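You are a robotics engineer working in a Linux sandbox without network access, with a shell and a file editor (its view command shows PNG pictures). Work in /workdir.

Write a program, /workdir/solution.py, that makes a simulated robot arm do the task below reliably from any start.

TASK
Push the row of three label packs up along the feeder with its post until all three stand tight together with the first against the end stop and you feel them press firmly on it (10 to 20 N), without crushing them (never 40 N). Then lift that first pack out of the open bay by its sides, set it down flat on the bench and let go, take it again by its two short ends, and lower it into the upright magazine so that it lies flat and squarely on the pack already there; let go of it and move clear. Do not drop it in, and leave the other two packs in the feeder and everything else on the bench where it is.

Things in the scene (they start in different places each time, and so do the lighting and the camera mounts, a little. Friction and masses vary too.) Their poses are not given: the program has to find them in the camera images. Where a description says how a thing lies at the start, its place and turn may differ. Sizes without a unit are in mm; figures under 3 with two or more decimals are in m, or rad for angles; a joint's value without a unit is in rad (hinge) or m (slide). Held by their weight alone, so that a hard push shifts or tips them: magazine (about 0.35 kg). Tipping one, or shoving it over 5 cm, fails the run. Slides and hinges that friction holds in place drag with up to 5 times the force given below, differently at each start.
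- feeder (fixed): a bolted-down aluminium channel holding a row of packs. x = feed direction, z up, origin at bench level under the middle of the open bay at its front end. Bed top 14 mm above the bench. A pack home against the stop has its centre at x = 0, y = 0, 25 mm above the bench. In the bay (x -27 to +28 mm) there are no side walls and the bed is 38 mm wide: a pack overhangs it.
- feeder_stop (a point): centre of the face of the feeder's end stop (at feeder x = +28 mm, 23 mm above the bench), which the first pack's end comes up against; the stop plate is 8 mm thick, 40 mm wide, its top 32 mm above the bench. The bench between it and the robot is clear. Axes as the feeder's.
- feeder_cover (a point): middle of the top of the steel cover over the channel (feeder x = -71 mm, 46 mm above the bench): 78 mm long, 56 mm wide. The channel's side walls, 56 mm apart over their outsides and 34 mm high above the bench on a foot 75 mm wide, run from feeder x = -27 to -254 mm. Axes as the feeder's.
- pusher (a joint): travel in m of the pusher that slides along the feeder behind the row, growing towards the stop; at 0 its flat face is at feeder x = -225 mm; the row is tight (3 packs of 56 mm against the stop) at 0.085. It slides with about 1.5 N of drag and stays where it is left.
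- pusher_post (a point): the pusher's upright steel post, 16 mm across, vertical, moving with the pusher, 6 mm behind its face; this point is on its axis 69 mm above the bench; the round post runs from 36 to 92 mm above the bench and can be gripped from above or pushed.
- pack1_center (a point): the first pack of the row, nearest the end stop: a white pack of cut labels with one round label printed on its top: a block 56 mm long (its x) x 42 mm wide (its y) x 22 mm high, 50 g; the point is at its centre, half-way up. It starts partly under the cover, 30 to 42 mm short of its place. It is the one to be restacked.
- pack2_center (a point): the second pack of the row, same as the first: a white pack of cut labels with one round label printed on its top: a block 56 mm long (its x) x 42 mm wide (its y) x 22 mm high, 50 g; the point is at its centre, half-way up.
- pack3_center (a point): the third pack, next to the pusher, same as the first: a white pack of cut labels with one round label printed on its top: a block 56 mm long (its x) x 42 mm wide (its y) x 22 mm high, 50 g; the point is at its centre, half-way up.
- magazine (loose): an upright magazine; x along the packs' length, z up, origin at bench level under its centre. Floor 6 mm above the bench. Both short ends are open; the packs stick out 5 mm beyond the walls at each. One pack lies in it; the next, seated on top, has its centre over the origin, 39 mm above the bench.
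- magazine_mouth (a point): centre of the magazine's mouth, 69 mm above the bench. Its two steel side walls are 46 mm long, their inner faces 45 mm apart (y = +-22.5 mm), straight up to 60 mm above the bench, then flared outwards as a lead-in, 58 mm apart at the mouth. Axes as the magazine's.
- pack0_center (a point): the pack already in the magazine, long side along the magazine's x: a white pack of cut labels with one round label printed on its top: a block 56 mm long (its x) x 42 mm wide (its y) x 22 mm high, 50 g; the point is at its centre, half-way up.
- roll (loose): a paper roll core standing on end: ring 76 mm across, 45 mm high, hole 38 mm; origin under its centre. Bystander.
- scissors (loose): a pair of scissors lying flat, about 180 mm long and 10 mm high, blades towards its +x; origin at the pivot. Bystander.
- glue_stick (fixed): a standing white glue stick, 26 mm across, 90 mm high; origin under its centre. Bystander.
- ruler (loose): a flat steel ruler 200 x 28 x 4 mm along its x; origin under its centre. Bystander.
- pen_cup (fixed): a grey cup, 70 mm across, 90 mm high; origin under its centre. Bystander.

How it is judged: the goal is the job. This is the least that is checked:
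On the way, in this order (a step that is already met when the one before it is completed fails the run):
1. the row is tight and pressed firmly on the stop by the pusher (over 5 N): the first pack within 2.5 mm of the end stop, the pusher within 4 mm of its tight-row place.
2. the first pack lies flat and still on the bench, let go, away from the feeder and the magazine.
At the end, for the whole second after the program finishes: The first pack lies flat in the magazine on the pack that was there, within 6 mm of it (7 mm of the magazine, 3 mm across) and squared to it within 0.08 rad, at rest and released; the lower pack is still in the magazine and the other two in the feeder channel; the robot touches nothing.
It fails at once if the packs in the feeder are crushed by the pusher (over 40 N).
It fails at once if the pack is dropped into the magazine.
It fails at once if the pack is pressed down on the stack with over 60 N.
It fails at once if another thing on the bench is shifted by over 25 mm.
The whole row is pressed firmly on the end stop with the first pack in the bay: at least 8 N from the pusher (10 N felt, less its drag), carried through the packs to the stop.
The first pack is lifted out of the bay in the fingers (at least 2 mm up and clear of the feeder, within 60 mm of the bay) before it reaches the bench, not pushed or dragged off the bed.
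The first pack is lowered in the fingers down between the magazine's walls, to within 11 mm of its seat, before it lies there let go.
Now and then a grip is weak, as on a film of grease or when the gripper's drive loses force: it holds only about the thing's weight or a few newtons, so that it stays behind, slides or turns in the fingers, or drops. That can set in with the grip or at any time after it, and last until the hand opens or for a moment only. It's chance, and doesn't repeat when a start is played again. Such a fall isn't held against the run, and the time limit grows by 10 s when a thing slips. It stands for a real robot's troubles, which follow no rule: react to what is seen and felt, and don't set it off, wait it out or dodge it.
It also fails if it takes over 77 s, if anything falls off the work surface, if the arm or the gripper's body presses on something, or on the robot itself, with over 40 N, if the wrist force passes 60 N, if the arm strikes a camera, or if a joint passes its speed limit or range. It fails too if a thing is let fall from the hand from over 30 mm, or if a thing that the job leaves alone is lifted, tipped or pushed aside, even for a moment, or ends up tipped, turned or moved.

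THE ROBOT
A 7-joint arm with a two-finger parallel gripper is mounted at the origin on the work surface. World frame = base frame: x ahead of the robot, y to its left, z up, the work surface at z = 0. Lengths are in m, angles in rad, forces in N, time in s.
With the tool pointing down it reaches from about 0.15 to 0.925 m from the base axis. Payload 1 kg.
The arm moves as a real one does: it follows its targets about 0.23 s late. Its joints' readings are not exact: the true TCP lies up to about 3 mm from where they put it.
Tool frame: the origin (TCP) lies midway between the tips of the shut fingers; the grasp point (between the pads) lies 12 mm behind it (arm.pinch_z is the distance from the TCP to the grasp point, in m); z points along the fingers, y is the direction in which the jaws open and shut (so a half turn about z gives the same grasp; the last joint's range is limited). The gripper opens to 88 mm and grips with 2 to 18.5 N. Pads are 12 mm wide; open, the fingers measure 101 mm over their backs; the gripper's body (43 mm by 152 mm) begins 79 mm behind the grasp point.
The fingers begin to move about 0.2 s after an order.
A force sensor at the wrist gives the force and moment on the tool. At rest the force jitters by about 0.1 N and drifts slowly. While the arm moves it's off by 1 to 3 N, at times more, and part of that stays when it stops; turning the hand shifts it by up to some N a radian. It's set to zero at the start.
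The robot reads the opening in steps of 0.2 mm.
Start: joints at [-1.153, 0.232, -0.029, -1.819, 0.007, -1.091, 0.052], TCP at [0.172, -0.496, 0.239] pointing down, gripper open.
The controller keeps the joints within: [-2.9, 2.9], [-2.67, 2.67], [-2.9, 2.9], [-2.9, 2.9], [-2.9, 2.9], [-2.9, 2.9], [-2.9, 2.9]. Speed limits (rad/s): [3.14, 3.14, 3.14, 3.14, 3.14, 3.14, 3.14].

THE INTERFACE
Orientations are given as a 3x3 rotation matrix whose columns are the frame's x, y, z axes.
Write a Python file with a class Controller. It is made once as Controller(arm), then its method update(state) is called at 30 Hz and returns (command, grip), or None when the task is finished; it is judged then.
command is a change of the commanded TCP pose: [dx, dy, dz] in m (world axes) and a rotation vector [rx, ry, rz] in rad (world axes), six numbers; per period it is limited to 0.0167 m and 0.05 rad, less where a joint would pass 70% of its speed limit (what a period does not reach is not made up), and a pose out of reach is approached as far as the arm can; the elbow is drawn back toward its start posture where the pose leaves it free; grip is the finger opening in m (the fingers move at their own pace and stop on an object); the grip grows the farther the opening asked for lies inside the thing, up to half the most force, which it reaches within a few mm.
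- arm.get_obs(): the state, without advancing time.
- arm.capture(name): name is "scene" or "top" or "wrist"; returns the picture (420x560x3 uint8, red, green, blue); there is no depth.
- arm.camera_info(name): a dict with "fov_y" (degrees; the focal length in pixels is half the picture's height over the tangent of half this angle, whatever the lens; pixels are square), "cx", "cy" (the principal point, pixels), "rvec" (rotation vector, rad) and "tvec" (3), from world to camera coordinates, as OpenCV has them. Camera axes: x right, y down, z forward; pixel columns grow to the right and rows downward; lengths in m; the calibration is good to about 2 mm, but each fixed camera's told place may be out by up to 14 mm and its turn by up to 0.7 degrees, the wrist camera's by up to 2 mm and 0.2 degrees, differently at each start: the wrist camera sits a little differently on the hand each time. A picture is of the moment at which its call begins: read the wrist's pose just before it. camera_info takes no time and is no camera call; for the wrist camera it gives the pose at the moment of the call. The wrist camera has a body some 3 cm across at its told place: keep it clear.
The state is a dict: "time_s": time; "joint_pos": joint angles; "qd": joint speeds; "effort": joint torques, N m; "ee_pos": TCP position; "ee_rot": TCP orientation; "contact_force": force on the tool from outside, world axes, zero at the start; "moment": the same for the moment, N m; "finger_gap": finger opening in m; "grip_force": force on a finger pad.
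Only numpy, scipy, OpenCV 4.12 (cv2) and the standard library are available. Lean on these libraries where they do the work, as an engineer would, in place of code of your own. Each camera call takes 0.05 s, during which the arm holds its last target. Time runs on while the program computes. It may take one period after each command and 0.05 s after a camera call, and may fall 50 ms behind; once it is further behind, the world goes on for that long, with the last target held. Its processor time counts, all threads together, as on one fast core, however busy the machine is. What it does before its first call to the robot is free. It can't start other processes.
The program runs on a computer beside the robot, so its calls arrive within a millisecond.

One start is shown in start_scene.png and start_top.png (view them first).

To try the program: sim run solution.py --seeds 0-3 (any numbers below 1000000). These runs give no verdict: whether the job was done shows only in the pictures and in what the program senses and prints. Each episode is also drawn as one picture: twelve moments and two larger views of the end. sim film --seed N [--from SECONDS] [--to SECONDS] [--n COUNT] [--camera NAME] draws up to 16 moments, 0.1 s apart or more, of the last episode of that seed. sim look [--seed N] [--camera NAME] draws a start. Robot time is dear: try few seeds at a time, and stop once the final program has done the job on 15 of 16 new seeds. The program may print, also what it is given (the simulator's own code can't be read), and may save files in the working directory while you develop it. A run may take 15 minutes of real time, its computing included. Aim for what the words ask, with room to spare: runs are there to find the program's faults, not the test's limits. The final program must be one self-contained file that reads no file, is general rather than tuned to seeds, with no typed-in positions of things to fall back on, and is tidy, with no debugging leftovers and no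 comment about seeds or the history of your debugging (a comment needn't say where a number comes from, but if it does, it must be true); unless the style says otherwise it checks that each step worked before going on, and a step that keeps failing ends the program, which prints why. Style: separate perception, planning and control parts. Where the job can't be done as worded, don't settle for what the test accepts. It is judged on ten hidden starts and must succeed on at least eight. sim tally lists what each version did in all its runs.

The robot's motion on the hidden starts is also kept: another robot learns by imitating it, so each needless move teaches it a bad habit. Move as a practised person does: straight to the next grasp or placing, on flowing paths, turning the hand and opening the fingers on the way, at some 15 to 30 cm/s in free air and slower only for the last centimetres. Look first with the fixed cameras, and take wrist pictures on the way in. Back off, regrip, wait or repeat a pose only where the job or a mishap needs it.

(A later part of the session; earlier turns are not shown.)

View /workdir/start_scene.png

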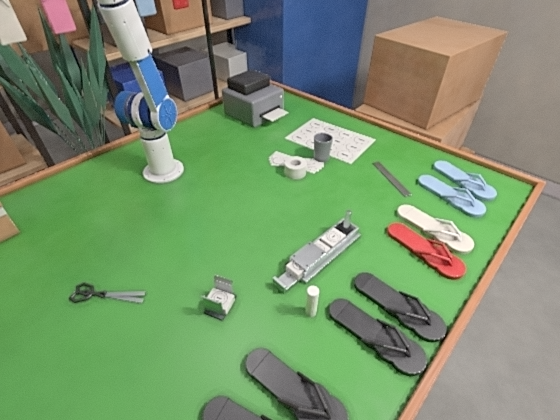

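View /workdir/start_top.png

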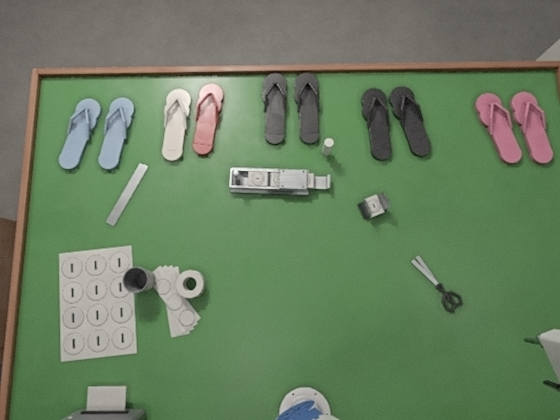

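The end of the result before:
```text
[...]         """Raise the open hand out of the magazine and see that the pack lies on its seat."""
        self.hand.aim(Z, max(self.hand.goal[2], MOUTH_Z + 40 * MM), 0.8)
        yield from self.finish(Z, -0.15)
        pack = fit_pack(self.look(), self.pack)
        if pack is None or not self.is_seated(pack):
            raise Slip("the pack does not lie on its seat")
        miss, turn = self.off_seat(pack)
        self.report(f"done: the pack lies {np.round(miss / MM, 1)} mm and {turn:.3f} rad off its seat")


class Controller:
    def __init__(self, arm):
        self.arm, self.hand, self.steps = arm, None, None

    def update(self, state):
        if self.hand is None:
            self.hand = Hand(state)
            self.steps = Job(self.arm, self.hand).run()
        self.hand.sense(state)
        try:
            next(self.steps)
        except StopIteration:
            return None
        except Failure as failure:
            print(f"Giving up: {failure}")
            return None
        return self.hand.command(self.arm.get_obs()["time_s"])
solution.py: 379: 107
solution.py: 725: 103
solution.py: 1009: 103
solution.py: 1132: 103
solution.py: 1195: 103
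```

```bash
cd /workdir; wc -l solution.py; sed -n 358,895p solution.py
```

```text
1214 solution.py

def match_outline(model, pose, view, seen, reach):
    """For each seen model point: its image normal, and how far along it the feature lies."""
    points = transform(pose, model.points[seen])
    pixels = view.project(points)
    along = view.project(points + model.tangents[seen] @ pose[:3, :3].T * MM) - pixels
    normals = np.c_[-along[:, 1], along[:, 0]] / np.linalg.norm(along, axis=1)[:, None]
    offsets = np.arange(-2 * reach - 3, 2 * reach + 3.5) / 2
    samples = (pixels[:, None] + offsets[:, None] * normals[:, None]).astype(np.float32)
    grey = cv2.remap(view.smooth, samples, None, cv2.INTER_CUBIC)
    slope = grey[:, 4:-2] - grey[:, 2:-4]
    valley = (grey[:, 6:] + grey[:, :-6]) / 2 - grey[:, 3:-3]
    kinds = model.kinds[seen, None]
    response = np.where(kinds == Model.LINE, valley,
                        np.where(kinds == Model.DARK_INSIDE, slope, np.abs(slope)))
    offsets = offsets[3:-3]
    before, here, after = response[:, :-2], response[:, 1:-1], response[:, 2:]
    peaks = np.where((here >= before) & (here > after), here, 0)
    best = np.argmax(peaks * np.exp(-0.5 * (offsets[1:-1] / (0.7 * reach)) ** 2), 1)
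    rows = np.arange(len(best))
    before, here, after = before[rows, best], here[rows, best], after[rows, best]
    distance = offsets[1:-1][best] + 0.25 * (before - after) / np.minimum(before - 2 * here + after, -1e-6)
    found = peaks[rows, best] > 2.5
    return pixels, normals, np.where(found, distance, 0), found


def linearise(model, pose, view, seen, reach):
    """Each seen point's miss in pixels, and its derivatives by a shift and turn of the pose."""
    pixels, normals, misses, found = match_outline(model, pose, view, seen, reach)
    points, parts, matrix = model.points[seen], model.parts[seen], view.matrix @ pose
    depth = points @ matrix[2, :3] + matrix[2, 3]
    gradient = normals @ matrix[:2, :3] - (normals * pixels).sum(1)[:, None] * matrix[2, :3]
    gradient /= depth[:, None]
    rows = np.c_[gradient, np.cross(points, gradient)]
    printed = model.kinds[seen] != Model.EDGE
    for part in np.unique(parts[~printed & found]):
        edge = (parts == part) & found
        misses[edge] -= np.median(misses[edge])
        rows[edge] -= rows[edge].mean(0)
    return rows, misses, found, printed


def fit_model(model, views, guess, spread, reaches=(4, 3, 2, 2)):
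    """Refine a pose on the pictures. spread is the doubt about guess (x, y, z and 3 turns).

    The result's support is the share of the visible label or screw points that agree.
    """
    boxes = [Box(guess @ box.pose, box.half) for box in model.boxes]
    sights = [(view, view.shows(transform(guess, model.points), boxes)) for view in views]
    sights = [(view, seen) for view, seen in sights if seen.sum() >= 12]
    if not sights:
        return Fit(guess, 0.0)
    middle = transform(guess, model.points.mean(0))
    trust = np.concatenate([np.full(seen.sum(), view.trust(middle)) for view, seen in sights])
    change, pose = np.zeros(6), guess
    for reach in reaches:
        rows, misses, usable, printed = map(np.concatenate, zip(
            *(linearise(model, pose, view, seen, reach) for view, seen in sights)))
        stiffness, step = (0.5 / np.asarray(spread)) ** 2, np.zeros(6)
        for scale in (reach / 2, reach / 4, reach / 6):
            weights = usable * trust / trust.max() / (1 + ((misses - rows @ step) / scale) ** 2)
            step = np.linalg.solve((rows.T * weights) @ rows + np.diag(stiffness),
                                   (rows.T * weights) @ misses - stiffness * change)
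        change += step
        pose = guess @ make_pose(change[:3], Rotation.from_rotvec(change[3:]).as_matrix())
    agree = usable & (np.abs(misses - rows @ step) < 0.6)
    return Fit(pose, (agree & printed).sum() / max(printed.sum(), 30))


RESTING = (0.02, 0.02, 3 * MM, 0.002, 0.002, 0.2)
LOOSE = (0.02, 0.02, 0.02, 0.3, 0.3, 0.3)


def spot_feeder(view, rough):
    """Search round a rough pose for the four screws of the feeder's cover."""
    cover = shifted(rough, x=COVER_X, z=SCREWS[0, 2])
    plan = Plan(cover, (75 * MM, 65 * MM), MM)
    ink = ink_of(plan.rectify(view, view.grey), 9)
    dots = cv2.GaussianBlur(cv2.morphologyEx(ink, cv2.MORPH_OPEN, np.ones((3, 3), np.uint8)),
                            (0, 0), 1.2)
    screws, best = local(cover, transform(rough, SCREWS)), (-1.0, None)
    for turn in np.arange(-0.12, 0.13, 0.03):
        cells = plan.mid + transform(flat_pose(0, 0, 0, turn), screws)[:, :2] / MM
        layers = [cv2.getRectSubPix(dots, (71, 71), tuple(cell)) for cell in cells]
        _, score, _, at = cv2.minMaxLoc(np.min(layers, 0) + np.mean(layers, 0) / 4)
        if score > best[0]:
            best = (score, cover @ flat_pose(*(np.array(at) - 35) * MM, 0, turn))
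    return shifted(best[1], x=-COVER_X, z=-SCREWS[0, 2])


def spot_pack(view, rough, reach):
    """Search round a rough pose for a level pack's label; returns the pack's pose or None."""
    score, centre = best_label(view, shifted(rough, z=PACK_HALF[2]), reach, MM)
    if score < 0.4:
        return None
    yaw = nearest_turn(bar_direction(view, flat_pose(*centre, 0.0)), yaw_of(rough))
    return flat_pose(centre[0], centre[1], rough[2, 3], yaw)


def outline_share(view, pack):
    """The share of a pack's top edges that the picture shows where the pose puts them."""
    seen = view.shows(transform(pack, PACK.points)) & (PACK.kinds == Model.EDGE)
    if not seen.any():
        return 0.0
    _, _, misses, found = match_outline(PACK, pack, view, seen, 4)
    return np.mean(found & (np.abs(misses) < 1.3))


def guess_labels(view, heights):
    """Poses of labels, tilted or not, whose rings fit round the picture's dark marks."""
    paper = cv2.blur((view.greenness < 0.06).astype(np.float32), (21, 21)) > 0.85
    marks = cv2.morphologyEx(((ink_of(view.smooth, 11) > 0.14) & paper).astype(np.uint8),
                             cv2.MORPH_OPEN, np.ones((2, 2), np.uint8))
    _, _, stats, middles = cv2.connectedComponentsWithStats(marks)
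    areas, lengths = stats[:, cv2.CC_STAT_AREA], stats[:, 2:4].max(1)
    lines = cv2.GaussianBlur(np.minimum(ink_of(view.smooth, 5), 0.15), (0, 0), 0.8)
    slopes = np.arange(-1.0, 1.01, 0.2)
    turns = Rotation.from_rotvec([(a, b, 0) for a in slopes for b in slopes
                                  if np.hypot(a, b) < 1.05]).as_matrix()
    rings = (PACK.points[PACK.kinds == Model.LINE][::2] * (1, 1, 0)) @ turns.transpose(0, 2, 1)
    guesses = []
    for pixel in middles[(areas > np.maximum(12, 2.2 * lengths)) & (lengths < 36)]:
        ray = np.linalg.solve(view.matrix[:, :3], np.r_[pixel - 0.5, 1])
        centres = view.eye + ray * ((heights - view.eye[2]) / ray[2])[:, None]
        samples = view.project(centres[:, None, None] + rings).reshape(-1, rings.shape[1], 2)
        scores = cv2.remap(lines, samples.astype(np.float32), None, cv2.INTER_LINEAR).mean(1)
        height, turn = divmod(np.argmax(scores), len(turns))
        guesses.append((scores.max(), make_pose(centres[height], turns[turn])))
    return [label for _, label in sorted(guesses, key=lambda guess: -guess[0])[:6]]


def search_packs(view, heights):
    """Poses of the packs in a picture whose labels lie at such heights, the surest first."""
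    found = []
    for label in guess_labels(view, heights):
        # A ring looks the same when its tilt is mirrored in the line of sight.
        sight = (view.eye - label[:3, 3]) / np.linalg.norm(view.eye - label[:3, 3])
        mirror = Rotation.from_rotvec(np.pi * sight).as_matrix()
        scored = []
        for plane in (label, make_pose(label[:3, 3], mirror @ label[:3, :3])):
            guess = plane @ flat_pose(0, 0, -PACK_HALF[2], bar_direction(view, plane))
            fit = fit_model(PACK, [view], guess, LOOSE, (4, 4, 3, 2, 2))
            if fit.support > 0.7 and fit.pose[2, 2] > 0.3:
                scored.append((fit.support + outline_share(view, fit.pose), fit.pose))
        found += sorted(scored, key=lambda pair: -pair[0])[:1]
    return [pose for score, pose in sorted(found, key=lambda pair: -pair[0]) if score > 1.5]


def fit_pack(view, guess):
    """Pose of a pack near a guess, or None. A slight tilt is taken for none."""
    if view.shows(transform(guess, PACK.points)).mean() < 0.75:
        return None
    fit = fit_model(PACK, [view], guess, LOOSE, (6, 4, 3, 2, 2))
    if fit.support < 0.75:
        return None
    if tilt_of(fit.pose) < 0.05:
        return fit_model(PACK, [view], levelled(fit.pose), RESTING, (2, 2)).pose
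    return fit.pose


class Landmark:
    """A thing standing on the bench, whose pose is refined on its latest wrist pictures."""

    def __init__(self, model, rough, spot):
        self.model, self.pose, self.spot = model, rough, spot
        self.views = []

    def _fit(self, view, guess):
        if guess is None:
            return None
        fit = fit_model(self.model, [view], guess, RESTING)
        return levelled(fit.pose) if fit.support > 0.7 and abs(fit.pose[2, 3]) < 9 * MM else None

    def update(self, view):
        """Use a picture if the thing shows well in it; tells whether it did."""
        pose = self._fit(view, self.pose) if self.views else None
        if pose is None:
            pose = self._fit(view, self.spot(view, self.pose))
        if pose is None:
            return False
        moved = np.linalg.norm(pose[:2, 3] - self.pose[:2, 3]) > 3 * MM
        self.views = [view] if moved else self.views[-2:] + [view]
        self.pose = levelled(fit_model(self.model, self.views, pose, RESTING, (3, 2, 2)).pose)
        return True


def spot_magazine(view, rough):
    pack = spot_pack(view, shifted(rough, z=LOWER_PACK_Z), 35 * MM)
    return None if pack is None else shifted(pack, z=-LOWER_PACK_Z)


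# ----------------------------------------------------------------------------------
# Control
# ----------------------------------------------------------------------------------

PERIOD = 1 / 30
XY, Z, YAW = [0, 1], [2], [3]
Stroke = namedtuple("Stroke", "start seconds change")


def span(change):
    """How far a level move and turn of the hand shifts a fingertip, roughly."""
    return np.linalg.norm(change * (1, 1, 0, 0.04))


class Hand:
    """Drives the downward-pointing hand (x, y, z, yaw) with overlapping smooth strokes."""

    SPEED, TURN_RATE, RAMP = 0.28, 1.2, 0.5
    DELAY, SMOOTHING = 0.13, 0.10     # how the arm follows its target, in s

    def __init__(self, state):
        self.now = self.sensed = state["time_s"]
        self.sent_pose = hand_pose(state)
        self.base = np.r_[state["ee_pos"], yaw_of(self.sent_pose)]
        self.place, self.expected, self.offset = self.base.copy(), self.base.copy(), np.zeros(4)
        self.history = deque([(self.now, self.base.copy())], maxlen=12)
        self.strokes, self.forces, self.idle_forces = [], deque(maxlen=3), deque(maxlen=12)
        self.opening, self.touching, self.last_touch = FULL_OPENING, False, -np.inf

    def sense(self, state):
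        """Take in the readings. While the hand is free, learn the sensor's and arm's errors."""
        self.pose, self.gap, self.grip = hand_pose(state), state["finger_gap"], state["grip_force"]
        yaw = nearest_turn(yaw_of(self.pose), self.place[3], 2 * np.pi)
        self.place = np.r_[state["ee_pos"], yaw]
        self.forces.append(np.array(state["contact_force"]))
        elapsed, self.now = state["time_s"] - self.sensed, state["time_s"]
        self.sensed = self.now
        times, targets = map(np.array, zip(*self.history))
        late = np.array([np.interp(self.now - self.DELAY, times, axis) for axis in targets.T])
        self.speed = np.linalg.norm((late - self.expected)[:3]) / self.SMOOTHING
        self.expected += (late - self.expected) * (1 - np.exp(-elapsed / self.SMOOTHING))
        if self.touching:
            self.last_touch = self.now
        elif self.now > self.last_touch + 0.4:
            self.idle_forces.append(self.forces[-1])
            if np.linalg.norm((late - self.expected) * (1, 1, 1, 0.3)) < 3 * MM:
                self.offset += (self.place - self.expected - self.offset) * min(1, elapsed / 0.8)

    @property
    def load(self):
        """The force on the hand beyond what the sensor read while the hand was free."""
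        return np.mean(self.forces, 0) - np.median(self.idle_forces, 0)

    @property
    def goal(self):
        return self.base + sum(stroke.change for stroke in self.strokes)

    def target(self):
        return self.base + sum(stroke.change * self._progress(self.now - stroke.start, stroke.seconds)
                               for stroke in self.strokes)

    def _progress(self, time, seconds):
        """Share of a stroke done: half-cosine speed ramps round a steady middle."""
        ramp = min(self.RAMP, seconds / 2)

        def covered(t):
            rising = np.clip(t, 0, ramp)
            return (rising - ramp / np.pi * np.sin(np.pi * rising / ramp)) / 2 + max(0, t - ramp)

        time = min(time, seconds)
        return (covered(time) - covered(time - seconds + ramp)) / (seconds - ramp)

    def time_for(self, goal):
        """How long the level move and the turn to a goal should take."""
        change = goal - self.goal
        cruise = max(np.hypot(*change[XY]) / self.SPEED, abs(change[3]) / self.TURN_RATE)
        return cruise + self.RAMP

    def time_left(self, axes=XY + Z + YAW):
        return max([stroke.start + stroke.seconds - self.now for stroke in self.strokes
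                    if stroke.change[axes].any()], default=-np.inf)

    def aim(self, axes, values, seconds, after=0.0):
        """Add a stroke that moves the goal of some axes to values."""
        change = np.zeros(4)
        change[axes] = values - self.goal[axes]
        self.strokes.append(Stroke(self.now + after, seconds, change))

    def steer(self, goal):
        """Bend the level move under way towards a better goal."""
        seconds = max(0.2 + span(goal - self.goal) / 0.04, self.time_left(XY + YAW))
        self.aim(XY + YAW, goal[XY + YAW], seconds)

    def nudge(self, change):
        self.base[:3] += change

    def halt(self, axes=()):
        """Drop all strokes; the given axes go back to where the hand is now."""
        self.base, self.strokes = self.target(), []
        self.base[list(axes)] = self.place[list(axes)]

    def command(self, now):
        """The step from the pose sent so far towards the target for this moment."""
        self.now = now
        wanted = flat_pose(*(self.target() - self.offset))
        shift = wanted[:3, 3] - self.sent_pose[:3, 3]
        turn = Rotation.from_matrix(wanted[:3, :3] @ self.sent_pose[:3, :3].T).as_rotvec()
        shift *= min(1, 0.0165 / (np.linalg.norm(shift) + 1e-12))
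        turn *= min(1, 0.049 / (np.linalg.norm(turn) + 1e-12))
        self.sent_pose = make_pose(self.sent_pose[:3, 3] + shift,
                                   Rotation.from_rotvec(turn).as_matrix() @ self.sent_pose[:3, :3])
        yaw = nearest_turn(yaw_of(self.sent_pose), self.place[3], 2 * np.pi)
        self.history.append((self.now + PERIOD / 2, np.r_[self.sent_pose[:3, 3], yaw]))
        return np.r_[shift, turn], self.opening


# ----------------------------------------------------------------------------------
# Planning
# ----------------------------------------------------------------------------------

SIDES, ENDS = 1, 0            # the pack's axis along which the jaws close
GRIP_DEPTH = 5 * MM           # fingertips below the pack's centre
CLEARANCE = 20 * MM           # how much wider than the pack the fingers open
FIRM_GRIP, WEAK_GRIP = 7.0, 3.0
SEAT_TOLERANCE = np.array([4, 3, 4]) * MM
PUSH_Z = 70 * MM
SEARCH_Z = 130 * MM
OVER_BENCH_Z = 12 * MM
OVER_POST_Z = POST_TOP_Z + 18 * MM
OVER_FEEDER_Z = COVER_Z + 6 * MM
OVER_MAGAZINE_Z = MOUTH_Z + 10 * MM


class Slip(Exception):
    """The pack is no longer held as it should be."""


def reachable_yaw(yaw, position, preferred):
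    """The half turn of yaw nearest to preferred that the last joint can make there."""
    bearing = np.arctan2(position[1], position[0])
    options = nearest_turn(yaw, bearing) + np.array([-np.pi, 0, np.pi])
    return min(options[np.abs(options - bearing) < 2.45], key=lambda option: abs(option - preferred))


def half_height(pack):
    """Half the height that a pack takes up, tilted or not."""
    return np.abs(pack[2, :3]) @ PACK_HALF


def choose_spot(survey, feeder, magazine, stacking_yaw):
    """The free place on the bench that makes the way from bay to magazine short and clear.

    Places on the robot's side, and those from which the camera leads the way, are preferred.
    """
    ahead = np.array([np.cos(stacking_yaw), np.sin(stacking_yaw)])
    plan, error = survey.plan, feeder[:3, 3] - survey.feeder[:3, 3]
    x, y = plan.grid()
    cells = transform(plan.pose, np.stack([x, y, 0 * x], -1)) + error
    taken = cv2.morphologyEx((survey.chart > 0.6).astype(np.uint8), cv2.MORPH_OPEN,
                             np.ones((2, 2), np.uint8)) > 0
    along, across, _ = np.moveaxis(local(feeder, cells), -1, 0)
    from_feeder = np.hypot(along - np.clip(along, -0.254, 0.036), across)
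    from_magazine = np.linalg.norm(cells[..., :2] - magazine[:2, 3], axis=-1)

    def room(obstacles):
        return cv2.distanceTransform((~obstacles).astype(np.uint8), cv2.DIST_L2, 5) * plan.step

    others = taken & (from_feeder > 60 * MM)
    allowed = ((from_feeder > 0.11) & (from_magazine > 0.125) & (from_feeder < 0.3)
               & (np.abs(np.linalg.norm(cells[..., :2], axis=-1) - 0.5) < 0.22))
    allowed[1::2], allowed[:, 1::2] = False, False
    places = cells[allowed][:, :2]
    cost = 20 * np.maximum(0, 85 * MM - room(taken)[allowed])
    for end, free in ((feeder[:2, 3], room(others | (from_magazine < 40 * MM))),
                      (magazine[:2, 3], room(others & (from_magazine > 60 * MM)))):
        way = places + np.linspace(0, 1, 8)[:, None, None] * (end - places)
        columns, rows = np.moveaxis((way - plan.pose[:2, 3] - error[:2]) / plan.step + plan.mid, -1, 0)
        clear = free[rows.round().astype(int), columns.round().astype(int)]
        cost += np.linalg.norm(end - places, axis=1) + 2 * np.maximum(0, 60 * MM - clear).sum(0)
    cost += 0.5 * np.linalg.norm(places, axis=1)
    cost += 3 * np.maximum(0, (places - magazine[:2, 3]) @ ahead)
    return places[np.argmin(cost)]


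class Job:
    """The steps of the task, as generators that yield once per control period."""

    def __init__(self, arm, hand):
        self.arm, self.hand = arm, hand
        self.feeder = self.magazine = self.spot = None
        self.pack = None          # the first pack's pose in the world, when last known
        self.held = None          # its pose in the hand, or None if it is not held
        self.gripped = None       # its pose in the hand when the fingers closed
        self.gripped_at = None    # the hand's height when the fingers closed
        self.width = None         # its width between the fingers
        self.laid_down = False    # it has lain on the free spot
        self.lowered = False      # it has been lowered nearly to its seat in the magazine
        self.magazine_measured = False    # it has been seen from close by
        self.last_look = -np.inf

    def run(self):
        survey = Survey(View(self.arm, "top"))
        yield
        self.feeder = Landmark(FEEDER, survey.feeder, spot_feeder)
        self.magazine = Landmark(MAGAZINE, survey.magazine, spot_magazine)
        yield from self.press_row_home()
        self.spot = choose_spot(survey, self.feeder.pose, self.magazine.pose, self.stacking_yaw())
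        for _ in range(6):
            try:
                yield from self.restack()
                return
            except Slip as slip:
                self.report(slip)
                yield from self.find_pack_again()
        raise Failure("the pack keeps slipping")

    def restack(self):
        """Bring the first pack into the magazine from wherever it lies now."""
        if not (self.lowered and self.is_seated(self.pack)):
            if not (self.laid_down and self.ends_are_free()):
                yield from self.take(self.way_to_take())
                yield from self.lay_on_bench()
            for _ in range(3):
                yield from self.take(ENDS)
                if (yield from self.stack()):
                    break
                yield from self.lay_on_bench()
            else:
                raise Failure("the pack does not go down into the magazine")
        yield from self.move_clear()

    def report(self, news):
        print(f"{self.hand.now:.1f} s: {news}")

    # ---- waiting and looking ----

    def until(self, done, watch=None, patience=6.0):
        """Keep moving until done(), passing wrist pictures to watch and minding the grip."""
        end = self.hand.now + patience
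        while not done() and self.hand.now < end:
            if self.held is not None and self.hand.gap < self.width - 4 * MM:
                raise Slip("the pack has left the fingers")
            if watch and self.hand.now - self.last_look >= 0.27:
                watch(self.look())
            yield
        return done()

    def wait(self, seconds, watch=None):
        yield from self.until(lambda: False, watch, seconds)

    def finish(self, axes, lead=0.0, watch=None):
        """Wait until the present strokes on some axes are within lead seconds of their end."""
        yield from self.wait(self.hand.time_left(axes) - lead, watch)

    def look(self):
        self.last_look = self.hand.now
        return View(self.arm, "wrist", self.hand.speed)

    # ---- pressing the row home ----

    def on_feeder(self, x, z):
        """The hand's place and yaw on the feeder's centre line, jaws across the feeder."""
        pose = shifted(self.feeder.pose, x=x, z=z)
        return np.r_[pose[:3, 3], reachable_yaw(yaw_of(pose), pose[:2, 3], self.hand.goal[3])]

    def press_row_home(self):
        for _ in range(3):
            yield from self.go_behind_post()
            if (yield from self.push_post()) and (yield from self.go_to_bay()):
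                return
            self.report("the row is not pressed home yet")
            self.hand.aim(Z, OVER_POST_Z, 0.6)
            yield from self.finish(Z)
        raise Failure("the row does not come up against the end stop")

    def go_behind_post(self):
        """Fly to the back of the feeder, sizing up magazine and feeder on the way."""
        hand = self.hand

        def goal():
            return self.on_feeder(POST_BACK_X - PAD_HALF_WIDTH - 9 * MM, PUSH_Z)

        seconds = hand.time_for(goal())
        hand.opening = 0.0
        hand.aim(XY + YAW, goal()[XY + YAW], seconds)
        hand.aim(Z, OVER_POST_Z, seconds)
        end = hand.now + seconds - 0.25
        while hand.now < end:
            if hand.now - self.last_look > 0.22:
                camera = Camera(self.arm, "wrist")
                label = transform(self.magazine.pose, MAGAZINE.points[MAGAZINE.kinds == Model.LINE])
                walls = [Box(self.magazine.pose @ box.pose, box.half) for box in MAGAZINE.boxes]
                if camera.shows(transform(self.feeder.pose, SCREWS), margin=15).all():
                    if self.feeder.update(self.look()):
                        hand.steer(goal())
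                elif len(self.magazine.views) < 2 and camera.shows(label, walls, 25).mean() > 0.8:
                    self.magazine.update(self.look())
            yield
        if not self.feeder.views:
            raise Failure("the wrist camera does not find the feeder")
        hand.aim(Z, goal()[2], 0.6)
        if (yield from self.until(lambda: hand.load[2] > 8, patience=0.55)):
            raise Failure("the fingers meet something on their way down behind the post")

    def push_post(self):
        """Slide the pusher up with the shut fingers and press by feel; tells if that worked."""
        hand, feed = self.hand, self.feeder.pose[:3, 0]
        tight = POST_BACK_X - PAD_HALF_WIDTH + PUSHER_TRAVEL

        def push():
            return -hand.load @ feed

        def short_by():
            return tight - local(self.feeder.pose, hand.place[:3])[0]

        hand.aim(XY, self.on_feeder(tight + 3 * MM, PUSH_Z)[XY], 1.4)
        yield from self.wait(0.35)
        hand.touching, drags = True, []
        while hand.time_left(XY) > 0.1 and push() < 16:
            if 12 * MM < short_by() < 45 * MM:
                drags.append(push())
            yield
        hand.halt()
        drag = np.median(drags or [0])
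        wanted = np.clip(drag + 12, 16, 18.8)
        end, firm = hand.now + 5, 0
        while firm < 5 and hand.now < end and short_by() > -10 * MM:
            # The arm yields like a spring: scale its present deflection up to the wanted force.
            deflection = max(MM, (hand.expected + hand.offset - hand.place)[:3] @ feed)
            ordered = (hand.target() - hand.place)[:3] @ feed
            missing = deflection * wanted / max(push(), 2) - ordered
            forward = feed * np.clip(missing / 0.25, -0.02, 0.02)
            give_way = (hand.load + feed * push()) * 0.5 * MM
            hand.nudge((forward + give_way) * PERIOD)
            firm = firm + 1 if abs(wanted - push()) < 1.2 else 0
            yield
        pressed = firm == 5 and abs(short_by()) < 7 * MM
        self.report(f"pressed with {push():.1f} N, of which about {drag:.1f} N is drag")
        hand.aim(XY + Z, hand.place[:3] - feed * 2 * MM, 0.3)
        yield from self.finish(XY)
        hand.touching = False
        return pressed

    def go_to_bay(self):
        """Pass the post between the open fingers; tells if the first pack is at the stop."""
        hand = self.hand
```

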